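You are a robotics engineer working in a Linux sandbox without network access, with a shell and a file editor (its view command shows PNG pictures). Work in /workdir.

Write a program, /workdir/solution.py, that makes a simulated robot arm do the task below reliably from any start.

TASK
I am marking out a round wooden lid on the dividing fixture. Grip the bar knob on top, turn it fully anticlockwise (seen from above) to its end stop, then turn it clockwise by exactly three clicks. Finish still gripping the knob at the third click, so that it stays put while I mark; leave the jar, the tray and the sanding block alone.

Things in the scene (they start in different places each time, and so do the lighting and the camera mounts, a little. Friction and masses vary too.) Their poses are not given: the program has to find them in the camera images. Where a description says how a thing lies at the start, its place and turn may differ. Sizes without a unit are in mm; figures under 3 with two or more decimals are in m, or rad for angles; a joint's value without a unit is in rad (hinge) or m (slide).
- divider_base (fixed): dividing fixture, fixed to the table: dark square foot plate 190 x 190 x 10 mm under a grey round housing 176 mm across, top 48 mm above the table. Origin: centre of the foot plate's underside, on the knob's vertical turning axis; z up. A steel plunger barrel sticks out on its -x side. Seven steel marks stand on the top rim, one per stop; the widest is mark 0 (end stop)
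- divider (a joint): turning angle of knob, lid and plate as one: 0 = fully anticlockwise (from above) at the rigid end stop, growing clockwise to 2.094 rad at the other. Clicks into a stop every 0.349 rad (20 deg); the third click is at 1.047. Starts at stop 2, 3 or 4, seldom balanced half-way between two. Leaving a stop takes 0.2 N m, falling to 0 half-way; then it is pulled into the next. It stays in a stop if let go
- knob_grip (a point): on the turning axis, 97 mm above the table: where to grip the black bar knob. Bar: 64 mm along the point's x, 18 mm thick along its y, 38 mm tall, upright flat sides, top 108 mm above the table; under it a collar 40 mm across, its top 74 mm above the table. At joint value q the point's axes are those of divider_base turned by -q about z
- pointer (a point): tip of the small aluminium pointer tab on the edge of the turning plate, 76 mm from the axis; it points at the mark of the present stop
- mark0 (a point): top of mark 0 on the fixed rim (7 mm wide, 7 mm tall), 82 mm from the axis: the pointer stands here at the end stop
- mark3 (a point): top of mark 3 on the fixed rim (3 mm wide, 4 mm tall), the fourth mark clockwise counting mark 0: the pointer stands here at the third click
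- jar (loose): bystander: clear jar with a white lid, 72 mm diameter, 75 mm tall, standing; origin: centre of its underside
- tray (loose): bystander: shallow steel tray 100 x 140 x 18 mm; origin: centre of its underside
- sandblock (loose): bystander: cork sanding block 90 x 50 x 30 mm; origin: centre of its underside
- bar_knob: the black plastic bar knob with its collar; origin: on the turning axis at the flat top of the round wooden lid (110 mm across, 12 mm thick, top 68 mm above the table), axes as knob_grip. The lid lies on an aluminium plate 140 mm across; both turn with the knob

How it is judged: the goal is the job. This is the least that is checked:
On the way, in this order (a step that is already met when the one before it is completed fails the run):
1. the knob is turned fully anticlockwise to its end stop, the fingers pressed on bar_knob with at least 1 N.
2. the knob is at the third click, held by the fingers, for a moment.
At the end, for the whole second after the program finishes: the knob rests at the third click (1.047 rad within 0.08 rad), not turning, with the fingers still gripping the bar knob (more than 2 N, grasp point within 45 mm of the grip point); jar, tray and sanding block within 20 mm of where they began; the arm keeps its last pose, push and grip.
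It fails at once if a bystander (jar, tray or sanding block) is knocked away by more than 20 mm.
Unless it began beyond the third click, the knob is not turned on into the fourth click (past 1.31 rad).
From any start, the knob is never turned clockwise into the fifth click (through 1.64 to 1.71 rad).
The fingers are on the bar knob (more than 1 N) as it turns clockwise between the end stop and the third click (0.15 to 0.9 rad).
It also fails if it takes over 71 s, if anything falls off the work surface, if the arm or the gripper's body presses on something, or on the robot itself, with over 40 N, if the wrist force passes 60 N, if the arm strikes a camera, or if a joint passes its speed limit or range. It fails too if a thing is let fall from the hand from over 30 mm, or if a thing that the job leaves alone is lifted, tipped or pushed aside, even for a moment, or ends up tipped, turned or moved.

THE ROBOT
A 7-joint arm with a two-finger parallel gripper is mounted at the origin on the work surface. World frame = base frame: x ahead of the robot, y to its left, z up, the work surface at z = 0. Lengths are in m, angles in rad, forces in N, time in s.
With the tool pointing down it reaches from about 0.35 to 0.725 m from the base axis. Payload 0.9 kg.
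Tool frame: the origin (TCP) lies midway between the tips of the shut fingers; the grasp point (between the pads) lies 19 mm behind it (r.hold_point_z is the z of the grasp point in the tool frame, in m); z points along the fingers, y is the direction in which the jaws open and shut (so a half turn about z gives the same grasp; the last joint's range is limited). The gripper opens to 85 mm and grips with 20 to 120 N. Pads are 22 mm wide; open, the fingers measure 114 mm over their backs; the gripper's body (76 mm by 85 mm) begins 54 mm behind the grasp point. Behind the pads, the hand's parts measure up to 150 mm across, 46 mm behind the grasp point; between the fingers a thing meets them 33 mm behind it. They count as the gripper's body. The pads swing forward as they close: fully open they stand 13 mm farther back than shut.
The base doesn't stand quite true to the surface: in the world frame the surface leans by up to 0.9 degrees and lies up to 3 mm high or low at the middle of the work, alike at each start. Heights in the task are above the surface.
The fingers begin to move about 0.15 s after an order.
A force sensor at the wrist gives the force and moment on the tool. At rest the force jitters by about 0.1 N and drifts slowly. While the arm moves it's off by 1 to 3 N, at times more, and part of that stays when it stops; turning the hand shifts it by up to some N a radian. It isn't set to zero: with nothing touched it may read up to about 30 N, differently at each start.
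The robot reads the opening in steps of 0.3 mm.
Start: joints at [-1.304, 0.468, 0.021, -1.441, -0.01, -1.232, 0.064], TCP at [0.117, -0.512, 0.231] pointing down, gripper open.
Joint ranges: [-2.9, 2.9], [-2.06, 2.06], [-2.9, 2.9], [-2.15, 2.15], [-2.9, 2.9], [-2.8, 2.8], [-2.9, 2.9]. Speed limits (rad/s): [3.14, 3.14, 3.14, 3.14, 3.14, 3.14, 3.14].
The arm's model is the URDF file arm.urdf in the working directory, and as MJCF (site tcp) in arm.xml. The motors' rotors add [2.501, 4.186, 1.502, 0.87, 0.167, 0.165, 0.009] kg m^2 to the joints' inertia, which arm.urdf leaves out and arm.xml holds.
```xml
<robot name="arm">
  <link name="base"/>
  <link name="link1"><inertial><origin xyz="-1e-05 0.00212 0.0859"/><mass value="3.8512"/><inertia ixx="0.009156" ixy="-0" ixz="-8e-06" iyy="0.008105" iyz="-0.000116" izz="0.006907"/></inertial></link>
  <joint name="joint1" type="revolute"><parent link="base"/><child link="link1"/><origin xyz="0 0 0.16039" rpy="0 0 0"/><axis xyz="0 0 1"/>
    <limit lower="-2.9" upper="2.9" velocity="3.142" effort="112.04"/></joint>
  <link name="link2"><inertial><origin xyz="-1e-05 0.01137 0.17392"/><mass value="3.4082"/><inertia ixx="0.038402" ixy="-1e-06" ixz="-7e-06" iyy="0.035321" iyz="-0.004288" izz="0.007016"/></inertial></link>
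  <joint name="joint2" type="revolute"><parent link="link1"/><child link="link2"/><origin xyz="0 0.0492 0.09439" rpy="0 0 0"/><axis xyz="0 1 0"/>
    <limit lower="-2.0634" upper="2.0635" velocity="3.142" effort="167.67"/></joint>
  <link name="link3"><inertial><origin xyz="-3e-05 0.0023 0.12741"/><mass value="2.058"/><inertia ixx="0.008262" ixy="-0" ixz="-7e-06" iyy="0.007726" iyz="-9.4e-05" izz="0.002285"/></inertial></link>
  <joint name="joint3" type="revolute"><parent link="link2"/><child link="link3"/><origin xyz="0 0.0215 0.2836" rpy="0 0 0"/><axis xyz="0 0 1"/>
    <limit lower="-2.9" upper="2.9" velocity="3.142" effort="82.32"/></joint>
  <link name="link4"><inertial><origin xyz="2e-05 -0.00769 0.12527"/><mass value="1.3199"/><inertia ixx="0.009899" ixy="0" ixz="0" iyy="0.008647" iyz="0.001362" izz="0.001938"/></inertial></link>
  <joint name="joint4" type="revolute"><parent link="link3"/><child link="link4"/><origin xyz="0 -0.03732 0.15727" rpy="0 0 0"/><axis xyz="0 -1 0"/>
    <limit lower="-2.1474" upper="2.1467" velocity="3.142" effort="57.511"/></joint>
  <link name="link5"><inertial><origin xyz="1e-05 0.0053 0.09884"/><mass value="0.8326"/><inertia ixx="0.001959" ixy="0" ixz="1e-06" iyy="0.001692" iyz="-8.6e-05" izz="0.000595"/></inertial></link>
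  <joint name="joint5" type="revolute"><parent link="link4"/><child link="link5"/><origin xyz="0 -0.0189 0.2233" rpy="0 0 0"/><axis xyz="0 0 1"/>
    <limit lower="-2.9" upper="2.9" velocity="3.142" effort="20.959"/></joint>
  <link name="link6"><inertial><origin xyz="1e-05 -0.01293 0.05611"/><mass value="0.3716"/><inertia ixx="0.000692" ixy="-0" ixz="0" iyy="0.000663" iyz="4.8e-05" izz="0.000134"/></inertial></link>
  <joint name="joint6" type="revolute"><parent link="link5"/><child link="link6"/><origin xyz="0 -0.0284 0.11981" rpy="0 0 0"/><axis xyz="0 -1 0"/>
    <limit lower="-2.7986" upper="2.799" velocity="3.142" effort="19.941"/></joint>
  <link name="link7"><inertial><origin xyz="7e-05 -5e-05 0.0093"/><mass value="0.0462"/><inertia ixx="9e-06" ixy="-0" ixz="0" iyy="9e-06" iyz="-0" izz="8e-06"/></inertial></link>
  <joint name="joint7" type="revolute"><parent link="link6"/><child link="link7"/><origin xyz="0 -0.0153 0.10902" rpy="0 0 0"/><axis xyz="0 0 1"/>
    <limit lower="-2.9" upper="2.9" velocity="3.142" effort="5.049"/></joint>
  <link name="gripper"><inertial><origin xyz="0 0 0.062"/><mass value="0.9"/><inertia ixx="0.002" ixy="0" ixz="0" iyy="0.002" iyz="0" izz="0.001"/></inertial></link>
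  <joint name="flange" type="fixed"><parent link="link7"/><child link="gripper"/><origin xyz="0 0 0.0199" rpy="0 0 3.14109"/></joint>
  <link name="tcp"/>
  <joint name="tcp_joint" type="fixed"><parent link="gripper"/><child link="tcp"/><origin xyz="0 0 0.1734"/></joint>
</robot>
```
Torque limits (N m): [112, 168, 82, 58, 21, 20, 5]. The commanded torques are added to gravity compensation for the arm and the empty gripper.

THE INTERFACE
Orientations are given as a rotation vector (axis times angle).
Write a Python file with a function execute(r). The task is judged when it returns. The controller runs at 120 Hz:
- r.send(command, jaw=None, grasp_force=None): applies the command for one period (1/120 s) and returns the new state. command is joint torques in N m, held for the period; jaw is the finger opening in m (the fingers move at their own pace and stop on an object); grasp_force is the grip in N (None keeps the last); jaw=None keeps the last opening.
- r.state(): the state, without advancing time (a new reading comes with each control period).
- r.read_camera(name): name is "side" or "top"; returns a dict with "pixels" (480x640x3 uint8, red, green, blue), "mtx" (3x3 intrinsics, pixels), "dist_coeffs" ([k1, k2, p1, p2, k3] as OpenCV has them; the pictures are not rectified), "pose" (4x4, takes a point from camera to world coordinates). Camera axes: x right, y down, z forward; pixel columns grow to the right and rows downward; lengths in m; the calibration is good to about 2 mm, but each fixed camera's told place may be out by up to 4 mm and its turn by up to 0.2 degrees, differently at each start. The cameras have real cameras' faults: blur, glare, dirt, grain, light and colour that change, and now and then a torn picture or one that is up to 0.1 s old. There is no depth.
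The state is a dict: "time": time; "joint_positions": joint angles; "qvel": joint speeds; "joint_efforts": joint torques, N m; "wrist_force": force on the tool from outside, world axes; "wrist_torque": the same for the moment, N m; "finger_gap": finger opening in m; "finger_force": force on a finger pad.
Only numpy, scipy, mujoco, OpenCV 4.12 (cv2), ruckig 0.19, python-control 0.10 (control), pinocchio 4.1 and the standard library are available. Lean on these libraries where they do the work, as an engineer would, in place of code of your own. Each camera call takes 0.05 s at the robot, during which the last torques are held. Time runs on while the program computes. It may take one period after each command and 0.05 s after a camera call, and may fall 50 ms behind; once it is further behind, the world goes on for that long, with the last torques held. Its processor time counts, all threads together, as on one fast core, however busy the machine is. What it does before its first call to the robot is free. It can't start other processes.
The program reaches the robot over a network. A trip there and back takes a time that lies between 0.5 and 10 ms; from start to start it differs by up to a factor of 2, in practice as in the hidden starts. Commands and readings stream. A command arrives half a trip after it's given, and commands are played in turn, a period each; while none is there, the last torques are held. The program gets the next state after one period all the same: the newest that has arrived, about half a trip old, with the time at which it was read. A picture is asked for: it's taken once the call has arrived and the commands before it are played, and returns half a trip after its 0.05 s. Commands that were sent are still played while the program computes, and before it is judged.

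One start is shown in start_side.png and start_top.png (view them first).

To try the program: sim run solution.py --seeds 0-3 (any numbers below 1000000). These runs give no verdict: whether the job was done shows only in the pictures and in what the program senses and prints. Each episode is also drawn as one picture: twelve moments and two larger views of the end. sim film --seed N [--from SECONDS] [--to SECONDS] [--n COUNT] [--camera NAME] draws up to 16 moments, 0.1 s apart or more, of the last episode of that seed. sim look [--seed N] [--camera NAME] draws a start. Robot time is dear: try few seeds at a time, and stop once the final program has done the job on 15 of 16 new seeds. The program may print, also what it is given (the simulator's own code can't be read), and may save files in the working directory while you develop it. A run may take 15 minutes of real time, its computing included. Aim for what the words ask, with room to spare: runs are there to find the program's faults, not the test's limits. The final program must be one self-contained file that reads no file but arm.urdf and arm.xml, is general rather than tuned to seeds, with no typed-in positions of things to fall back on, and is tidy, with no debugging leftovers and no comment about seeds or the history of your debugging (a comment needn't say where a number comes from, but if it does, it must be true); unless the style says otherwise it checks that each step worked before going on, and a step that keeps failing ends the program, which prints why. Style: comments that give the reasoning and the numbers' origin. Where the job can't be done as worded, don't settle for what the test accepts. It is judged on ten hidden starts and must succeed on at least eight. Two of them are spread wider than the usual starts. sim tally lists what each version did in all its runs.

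View /workdir/start_side.png

View /workdir/start_top.png

```bash
cd /workdir; ls -la; cat arm.xml; sim --help; sim run --help; sim look --help; nproc
```

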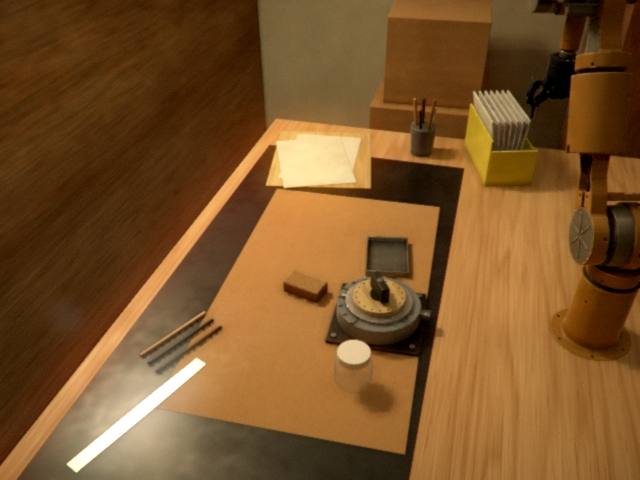

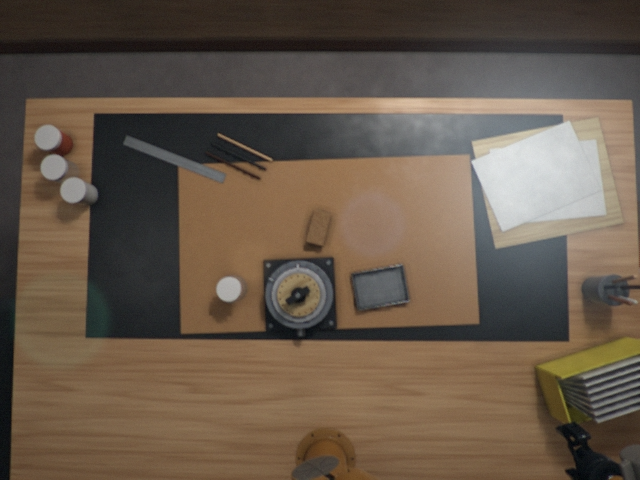

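```text
total 828
drwxr-xr-x  3 agent agent   4096 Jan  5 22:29 .
drwxr-xr-x 23 root  root    4096 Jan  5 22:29 ..
-rw-r--r--  1 agent agent   3454 Jan  1  1970 arm.urdf
-rw-r--r--  1 agent agent   2388 Jan  1  1970 arm.xml
drwxr-xr-x  2 agent agent   4096 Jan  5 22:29 pics
-rw-r--r--  1 agent agent 415049 Jan  1  1970 start_side.png
-rw-r--r--  1 agent agent 409094 Jan  1  1970 start_top.png
<mujoco model="arm">
  <compiler angle="radian" eulerseq="XYZ"/>
  <worldbody>
    <body name="link1" pos="0 0 0.16039" euler="0 0 0">
      <joint name="joint1" axis="0 0 1" range="-2.9 2.9" armature="2.5"/>
      <inertial pos="-1e-05 0.00212 0.0859" mass="3.8512" fullinertia="0.009156 0.008105 0.006907 -0 -8e-06 -0.000116"/>
      <body name="link2" pos="0 0.0492 0.09439" euler="0 0 0">
        <joint name="joint2" axis="0 1 0" range="-2.0634 2.0635" armature="4.19"/>
        <inertial pos="-1e-05 0.01137 0.17392" mass="3.4082" fullinertia="0.038402 0.035321 0.007016 -1e-06 -7e-06 -0.004288"/>
        <body name="link3" pos="0 0.0215 0.2836" euler="0 0 0">
          <joint name="joint3" axis="0 0 1" range="-2.9 2.9" armature="1.5"/>
          <inertial pos="-3e-05 0.0023 0.12741" mass="2.058" fullinertia="0.008262 0.007726 0.002285 -0 -7e-06 -9.4e-05"/>
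          <body name="link4" pos="0 -0.03732 0.15727" euler="0 0 0">
            <joint name="joint4" axis="0 -1 0" range="-2.1474 2.1467" armature="0.87"/>
            <inertial pos="2e-05 -0.00769 0.12527" mass="1.3199" fullinertia="0.009899 0.008647 0.001938 0 0 0.001362"/>
            <body name="link5" pos="0 -0.0189 0.2233" euler="0 0 0">
              <joint name="joint5" axis="0 0 1" range="-2.9 2.9" armature="0.167"/>
              <inertial pos="1e-05 0.0053 0.09884" mass="0.8326" fullinertia="0.001959 0.001692 0.000595 0 1e-06 -8.6e-05"/>
              <body name="link6" pos="0 -0.0284 0.11981" euler="0 0 0">
                <joint name="joint6" axis="0 -1 0" range="-2.7986 2.799" armature="0.165"/>
                <inertial pos="1e-05 -0.01293 0.05611" mass="0.3716" fullinertia="0.000692 0.000663 0.000134 -0 0 4.8e-05"/>
                <body name="link7" pos="0 -0.0153 0.10902" euler="0 0 0">
                  <joint name="joint7" axis="0 0 1" range="-2.9 2.9" armature="0.00859"/>
                  <inertial pos="7e-05 -5e-05 0.0093" mass="0.0462" fullinertia="9e-06 9e-06 8e-06 -0 0 -0"/>
                  <body name="gripper" pos="0 0 0.0199" euler="0 0 3.14109">
                    <inertial pos="0 0 0.062" mass="0.9" diaginertia="0.002 0.002 0.001"/>
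                    <site name="tcp" pos="0 0 0.1734"/>
                  </body>
                </body>
              </body>
            </body>
          </body>
        </body>
      </body>
    </body>
  </worldbody>
</mujoco>usage: sim [-h] {run,look,film,tally} ...

positional arguments:
  {run,look,film,tally}

options:
  -h, --help            show this help message and exit
usage: sim run [-h] [--seeds SEEDS] [--film] program

positional arguments:
  program

options:
  -h, --help     show this help message and exit
  --seeds SEEDS
  --film
usage: sim look [-h] [--seed SEED] [--camera CAMERA]

options:
  -h, --help       show this help message and exit
  --seed SEED
  --camera CAMERA
4
```

```bash
cd /workdir; sim look --seed 1; sim look --seed 2 --camera top; ls pics; sim tally; python -c "import cv2,mujoco,pinocchio,ruckig;print(mujoco.__version__)"; python -c "import matplotlib"
```

```text
picture: /workdir/pics/look_1.png
picture: /workdir/pics/look_2.png
look_1.png
look_2.png
no runs yet
3.10.0
```

```bash
cd /workdir; for s in 0 1 2 3 4 5 6 7 8 9 10 11; do sim look --seed $s --camera top >/dev/null; done; python -c "
import cv2,numpy as np
I=[cv2.imread(f'pics/look_{s}.png') for s in range(12)];print(I[0].shape)
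cv2.imwrite('m.png',np.vstack([np.hstack(I[i*3:i*3+3]) for i in range(4)]))"
```

View /workdir/m.png

```text
[ WARN:0@0.007] global loadsave.cpp:275 findDecoder imread_('pics/look_0.png'): can't open/read file: check file path/integrity
Traceback (most recent call last):
  File "<string>", line 3, in <module>
    I=[cv2.imread(f'pics/look_{s}.png') for s in range(12)];print(I[0].shape)
                                                                  ^^^^^^^^^^
AttributeError: 'NoneType' object has no attribute 'shape'
```

```text
The path /workdir/m.png does not exist. Please provide a valid path.
```

```bash
cd /workdir; ls pics; python -c "
import cv2,numpy as np
I=[cv2.imread(f'pics/look_{s}.png') for s in range(3,15)];print(I[0].shape)
cv2.imwrite('m.png',np.vstack([np.hstack(I[i*3:i*3+3]) for i in range(4)]))"
```

View /workdir/m.png

```text
look_1.png
look_10.png
look_11.png
look_12.png
look_13.png
look_14.png
look_2.png
look_3.png
look_4.png
look_5.png
look_6.png
look_7.png
look_8.png
look_9.png
(480, 640, 3)
```

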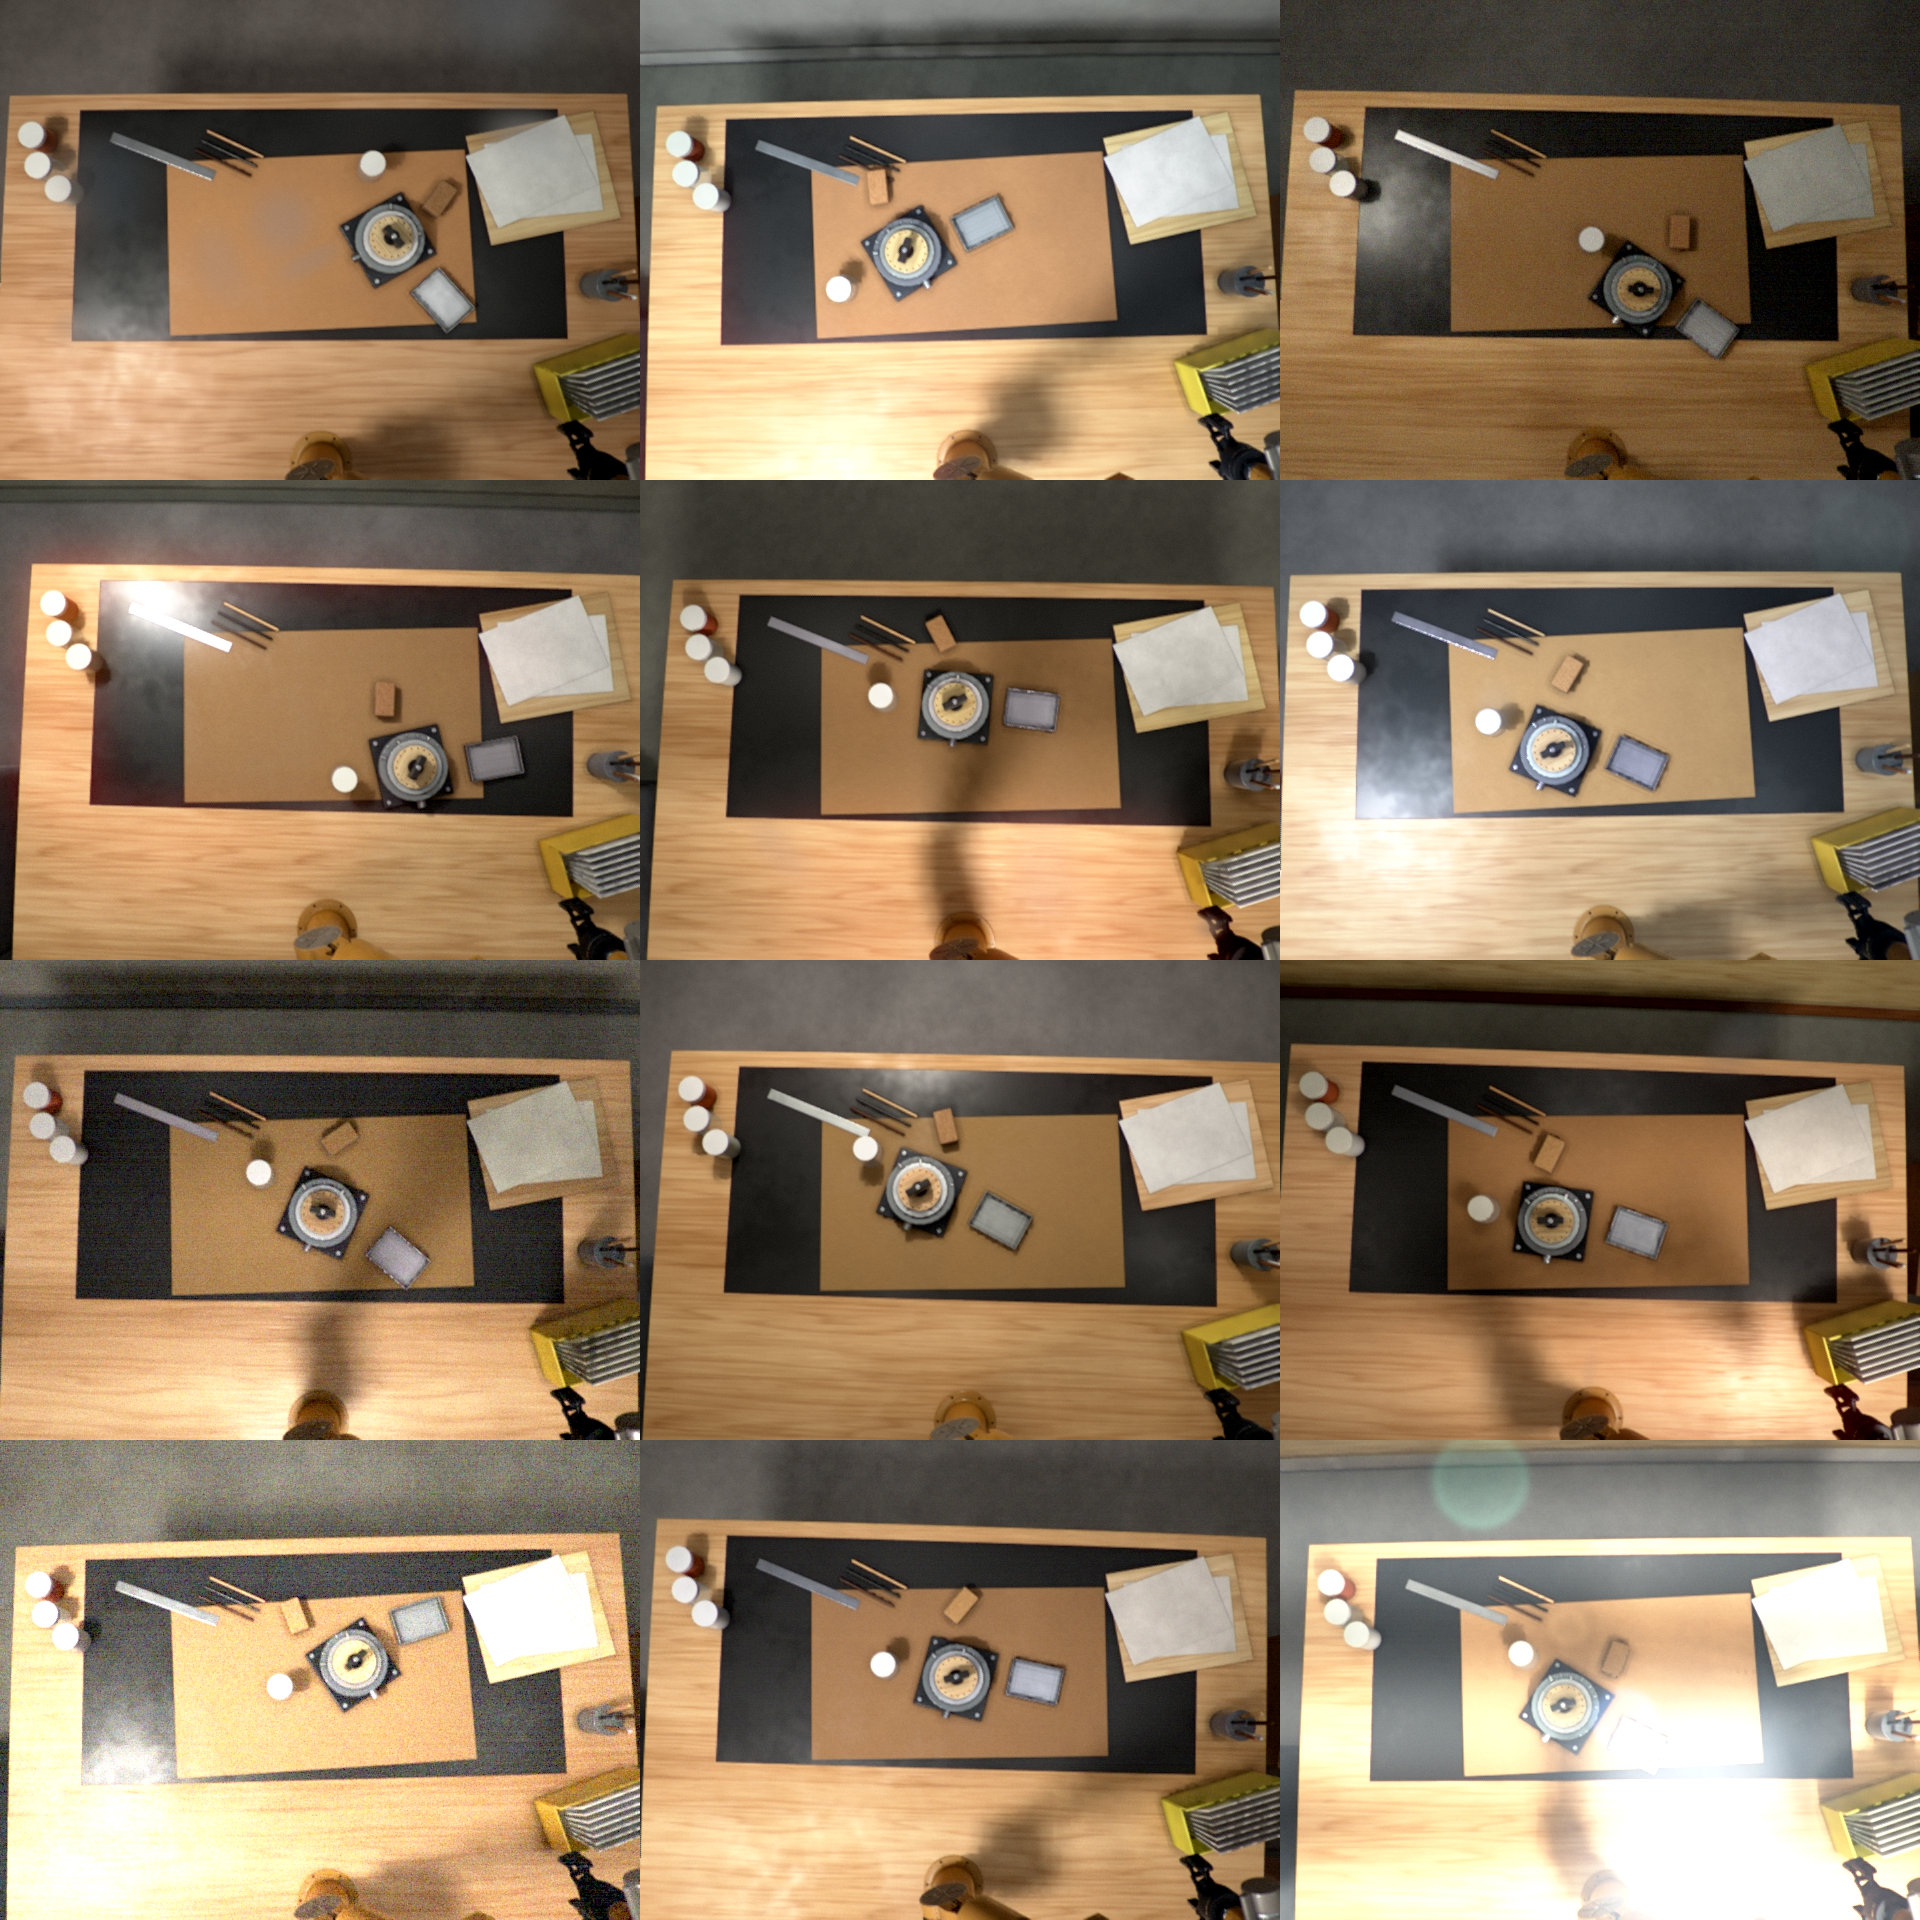

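```bash
cd /workdir; mkdir -p data; cat > grab.py <<'E'
import numpy as np, pickle, os, time
def execute(r):
    s=r.state(); print(s, r.hold_point_z, [a for a in dir(r) if a[0]!='_'])
    out={'top':[], 'side':[]}
    for i in range(5):
        for c in out:
            out[c].append(r.read_camera(c)); s=r.send(np.zeros(7))
    print(s)
    for c in out: print({k:v for k,v in out[c][0].items() if k!='pixels'})
    pickle.dump(out,open('data/g_%08d.pkl'%(int(abs(out['top'][0]['pose'][0,3])*1e8)),'wb'))
E
sim run grab.py --seeds 0-7 > grab.log; head -70 grab.log; ls -lt data pics | head -40
```

```text
seed 0: ran (1.91 s)
  peaks (forces smoothed over 0.04 s; joint_speed as a share of its limit): {'wrist_N': 0.02, 'joint_speed': 0.0}
  printed:
    {'time': 0.0, 'joint_positions': array([-1.30361218,  0.46903653,  0.02055041, -1.44211293, -0.00969317,
           -1.23200413,  0.06440231]), 'qvel': array([-5.98731211e-04, -2.48268877e-04, -4.94755491e-04, -1.88660302e-05,
            2.81789459e-04,  9.16443383e-04,  8.63332063e-05]), 'joint_efforts': array([ 2.52376195e-01, -2.13277401e+01, -7.79859712e-01,  8.24604480e+00,
           -4.62592179e-01,  7.78932897e-03,  2.57962829e-02]), 'wrist_force': array([  4.2853559 ,   8.32308637, -13.94669555]), 'wrist_torque': array([ 0.28926878, -0.01296101,  0.0799053 ]), 'finger_force': 0.0, 'finger_gap': 0.085284} -0.0187 ['MotionError', 'hold_point_z', 'read_camera', 'send', 'state']
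    {'time': 0.6083, 'joint_positions': array([-1.303611  ,  0.4690386 ,  0.02054808, -1.44211354, -0.00969464,
           -1.23200068,  0.06440088]), 'qvel': array([-9.07105771e-05,  5.22482010e-04,  3.81933411e-04,  1.79078506e-04,
           -2.85961539e-05, -2.81225897e-04,  1.26461062e-04]), 'joint_efforts': array([ 2.67020740e-01, -2.12946055e+01, -8.06347767e-01,  8.21974358e+00,
           -4.14659508e-01,  1.57384199e-03,  2.06088191e-03]), 'wrist_force': array([  4.42940105,   8.43770845, -13.6999803 ]), 'wrist_torque': array([ 0.29953153, -0.01413438,  0.07819864]), 'finger_force': 0.0, 'finger_gap': 0.085284}
    {'mtx': array([[463.11333333,   0.        , 319.70666667],
           [  0.        , 462.91333333, 245.06      ],
           [  0.        ,   0.        ,   1.        ]]), 'dist_coeffs': array([-7.390e-03, -5.318e-02, -5.800e-04,  2.000e-05,  3.621e-02]), 'pose': array([[-0.00590248, -0.99819158,  0.05982253,  0.48897374],
           [-0.99998109,  0.00578848, -0.00207873,  0.00355361],
           [ 0.00172869, -0.05983367, -0.99820686,  1.22191111],
           [ 0.        ,  0.        ,  0.        ,  1.        ]])}
    {'mtx': array([[608.53333333,   0.        , 325.76666667],
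           [  0.        , 608.53333333, 255.5       ],
           [  0.        ,   0.        ,   1.        ]]), 'dist_coeffs': array([-0.0007,  0.    ,  0.    ,  0.    ,  0.    ]), 'pose': array([[-0.96562037, -0.17827265,  0.18919875,  0.30617982],
           [-0.25837125,  0.57791382, -0.7741188 ,  1.03614367],
           [ 0.02866363, -0.7963884 , -0.60410588,  0.88896902],
           [ 0.        ,  0.        ,  0.        ,  1.        ]])}
seed 1: ran (1.91 s)
  peaks (forces smoothed over 0.04 s; joint_speed as a share of its limit): {'wrist_N': 0.02, 'joint_speed': 0.0}
  printed:
    {'time': 0.0, 'joint_positions': array([-1.30361069,  0.46903789,  0.02054834, -1.44211441, -0.00969275,
           -1.23200021,  0.06439938]), 'qvel': array([-5.11724436e-04, -2.73028218e-05,  6.40416868e-04,  4.95861781e-04,
            3.56476660e-04,  4.64810297e-04,  2.56795337e-04]), 'joint_efforts': array([ 2.56136078e-01, -2.12997630e+01, -7.66410098e-01,  8.27934841e+00,
           -4.37670529e-01,  1.85344971e-02,  2.53582367e-02]), 'wrist_force': array([ 1.26337972, -7.87287344, -3.5946775 ]), 'wrist_torque': array([ 0.0215807 , -0.01567358,  0.03125512]), 'finger_force': 0.0, 'finger_gap': 0.085284} -0.0187 ['MotionError', 'hold_point_z', 'read_camera', 'send', 'state']
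    {'time': 0.6083, 'joint_positions': array([-1.3036118 ,  0.46903648,  0.02054869, -1.44211523, -0.0096935 ,
           -1.23200034,  0.06439977]), 'qvel': array([ 9.95147049e-06,  4.76686632e-04,  1.50256701e-04,  5.32153710e-04,
           -6.18110349e-04, -1.27266501e-04, -5.94146891e-04]), 'joint_efforts': array([  0.29509378, -21.28692318,  -0.79128424,   8.21251354,
            -0.4487786 ,   0.02810987,  -0.03618657]), 'wrist_force': array([ 1.25594283, -7.81262334, -3.91992373]), 'wrist_torque': array([ 0.01824169, -0.00941796,  0.03245608]), 'finger_force': 0.0, 'finger_gap': 0.085284}
    {'mtx': array([[463.11333333,   0.        , 319.70666667],
           [  0.        , 462.91333333, 245.06      ],
           [  0.        ,   0.        ,   1.        ]]), 'dist_coeffs': array([-7.390e-03, -5.318e-02, -5.800e-04,  2.000e-05,  3.621e-02]), 'pose': array([[-2.02230712e-02, -9.97378747e-01,  6.94741868e-02,
             4.74272288e-01],
           [-9.99794453e-01,  2.02743922e-02,  3.35867057e-05,
             1.33568776e-02],
           [-1.44204558e-03, -6.94592274e-02, -9.97583749e-01,
             1.24478090e+00],
           [ 0.00000000e+00,  0.00000000e+00,  0.00000000e+00,
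             1.00000000e+00]])}
    {'mtx': array([[608.53333333,   0.        , 325.76666667],
           [  0.        , 608.53333333, 255.5       ],
           [  0.        ,   0.        ,   1.        ]]), 'dist_coeffs': array([-0.0007,  0.    ,  0.    ,  0.    ,  0.    ]), 'pose': array([[-0.97294951, -0.13760059,  0.1855676 ,  0.30589704],
           [-0.23097883,  0.59418366, -0.77045088,  1.05067156],
           [-0.00424674, -0.79247199, -0.60989352,  0.90316177],
           [ 0.        ,  0.        ,  0.        ,  1.        ]])}
seed 2: ran (1.9 s)
  peaks (forces smoothed over 0.04 s; joint_speed as a share of its limit): {'wrist_N': 0.02, 'joint_speed': 0.0}
  printed:
    {'time': 0.0, 'joint_positions': array([-1.3036087 ,  0.46903794,  0.02054929, -1.44211307, -0.00969436,
           -1.23199902,  0.06440037]), 'qvel': array([ 3.67163016e-04,  2.10092069e-04,  3.54575378e-04, -4.52634406e-04,
            2.83026730e-04,  1.61217541e-04,  7.28737017e-05]), 'joint_efforts': array([ 2.51871477e-01, -2.13254428e+01, -8.08224093e-01,  8.24573964e+00,
           -4.54927552e-01,  9.68809522e-03, -4.46537860e-03]), 'wrist_force': array([ -0.31963046,  -3.05083879, -11.95223913]), 'wrist_torque': array([ 0.04822262, -0.18124333,  0.04412374]), 'finger_force': 0.0, 'finger_gap': 0.085284} -0.0187 ['MotionError', 'hold_point_z', 'read_camera', 'send', 'state']
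    {'time': 0.6, 'joint_positions': array([-1.30360964,  0.46903875,  0.02054811, -1.44211323, -0.00969308,
           -1.23200248,  0.06440099]), 'qvel': array([-1.12827838e-05, -6.07739195e-04, -1.54461284e-04,  1.00814054e-04,
           -9.43135658e-05, -4.80772168e-04,  1.62705975e-04]), 'joint_efforts': array([ 2.95467900e-01, -2.12585271e+01, -7.30235212e-01,  8.19049681e+00,
           -4.99897315e-01, -1.22024142e-02,  3.28203305e-02]), 'wrist_force': array([ -0.24887875,  -3.14971116, -12.21496059]), 'wrist_torque': array([ 0.04425133, -0.19258946,  0.04275507]), 'finger_force': 0.0, 'finger_gap': 0.085284}
    {'mtx': array([[463.11333333,   0.        , 319.70666667],
           [  0.        , 462.91333333, 245.06      ],
           [  0.        ,   0.        ,   1.        ]]), 'dist_coeffs': array([-7.390e-03, -5.318e-02, -5.800e-04,  2.000e-05,  3.621e-02]), 'pose': array([[ 0.01529098, -0.99782169,  0.06417219,  0.48399218],
           [-0.9995583 , -0.01689018, -0.02445244,  0.03126675],
           [ 0.02548305, -0.06376994, -0.99763922,  1.24772601],
           [ 0.        ,  0.        ,  0.        ,  1.        ]])}
    {'mtx': array([[608.53333333,   0.        , 325.76666667],
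           [  0.        , 608.53333333, 255.5       ],
           [  0.        ,   0.        ,   1.        ]]), 'dist_coeffs': array([-0.0007,  0.    ,  0.    ,  0.    ,  0.    ]), 'pose': array([[-0.96511183, -0.17310937,  0.19644923,  0.30192893],
pics:
total 14600
-rw-r--r-- 1 agent agent 1069759 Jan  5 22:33 film_8_7.png
-rw-r--r-- 1 agent agent 1092498 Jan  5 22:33 film_8_6.png
-rw-r--r-- 1 agent agent 1079247 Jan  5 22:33 film_8_5.png
-rw-r--r-- 1 agent agent 1082479 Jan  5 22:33 film_8_4.png
-rw-r--r-- 1 agent agent 1072522 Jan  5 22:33 film_8_3.png
-rw-r--r-- 1 agent agent 1067534 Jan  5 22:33 film_8_2.png
-rw-r--r-- 1 agent agent 1078423 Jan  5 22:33 film_8_1.png
-rw-r--r-- 1 agent agent 1077068 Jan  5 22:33 film_8_0.png
-rw-r--r-- 1 agent agent  343338 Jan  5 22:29 look_14.png
-rw-r--r-- 1 agent agent  446556 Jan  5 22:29 look_13.png
-rw-r--r-- 1 agent agent  580042 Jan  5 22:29 look_12.png
-rw-r--r-- 1 agent agent  427809 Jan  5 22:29 look_11.png
-rw-r--r-- 1 agent agent  402392 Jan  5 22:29 look_10.png
-rw-r--r-- 1 agent agent  581164 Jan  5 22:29 look_9.png
-rw-r--r-- 1 agent agent  408236 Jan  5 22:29 look_8.png
-rw-r--r-- 1 agent agent  412040 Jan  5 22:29 look_7.png
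-rw-r--r-- 1 agent agent  435913 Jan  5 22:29 look_6.png
-rw-r--r-- 1 agent agent  519030 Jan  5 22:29 look_5.png
-rw-r--r-- 1 agent agent  408679 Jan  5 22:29 look_4.png
-rw-r--r-- 1 agent agent  401417 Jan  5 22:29 look_3.png
-rw-r--r-- 1 agent agent  519030 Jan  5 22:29 look_2.png
-rw-r--r-- 1 agent agent  403851 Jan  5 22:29 look_1.png

data:
total 72064
-rw-r--r-- 1 agent agent 9220147 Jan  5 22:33 g_47133163.pkl
-rw-r--r-- 1 agent agent 9220147 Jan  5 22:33 g_48306038.pkl
-rw-r--r-- 1 agent agent 9220147 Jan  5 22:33 g_47498009.pkl
-rw-r--r-- 1 agent agent 9220147 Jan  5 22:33 g_51112252.pkl
-rw-r--r-- 1 agent agent 9220147 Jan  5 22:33 g_47427228.pkl
-rw-r--r-- 1 agent agent 9220147 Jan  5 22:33 g_48897373.pkl
-rw-r--r-- 1 agent agent 9220147 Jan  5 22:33 g_48399217.pkl
-rw-r--r-- 1 agent agent 9220147 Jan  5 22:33 g_49727251.pkl
```

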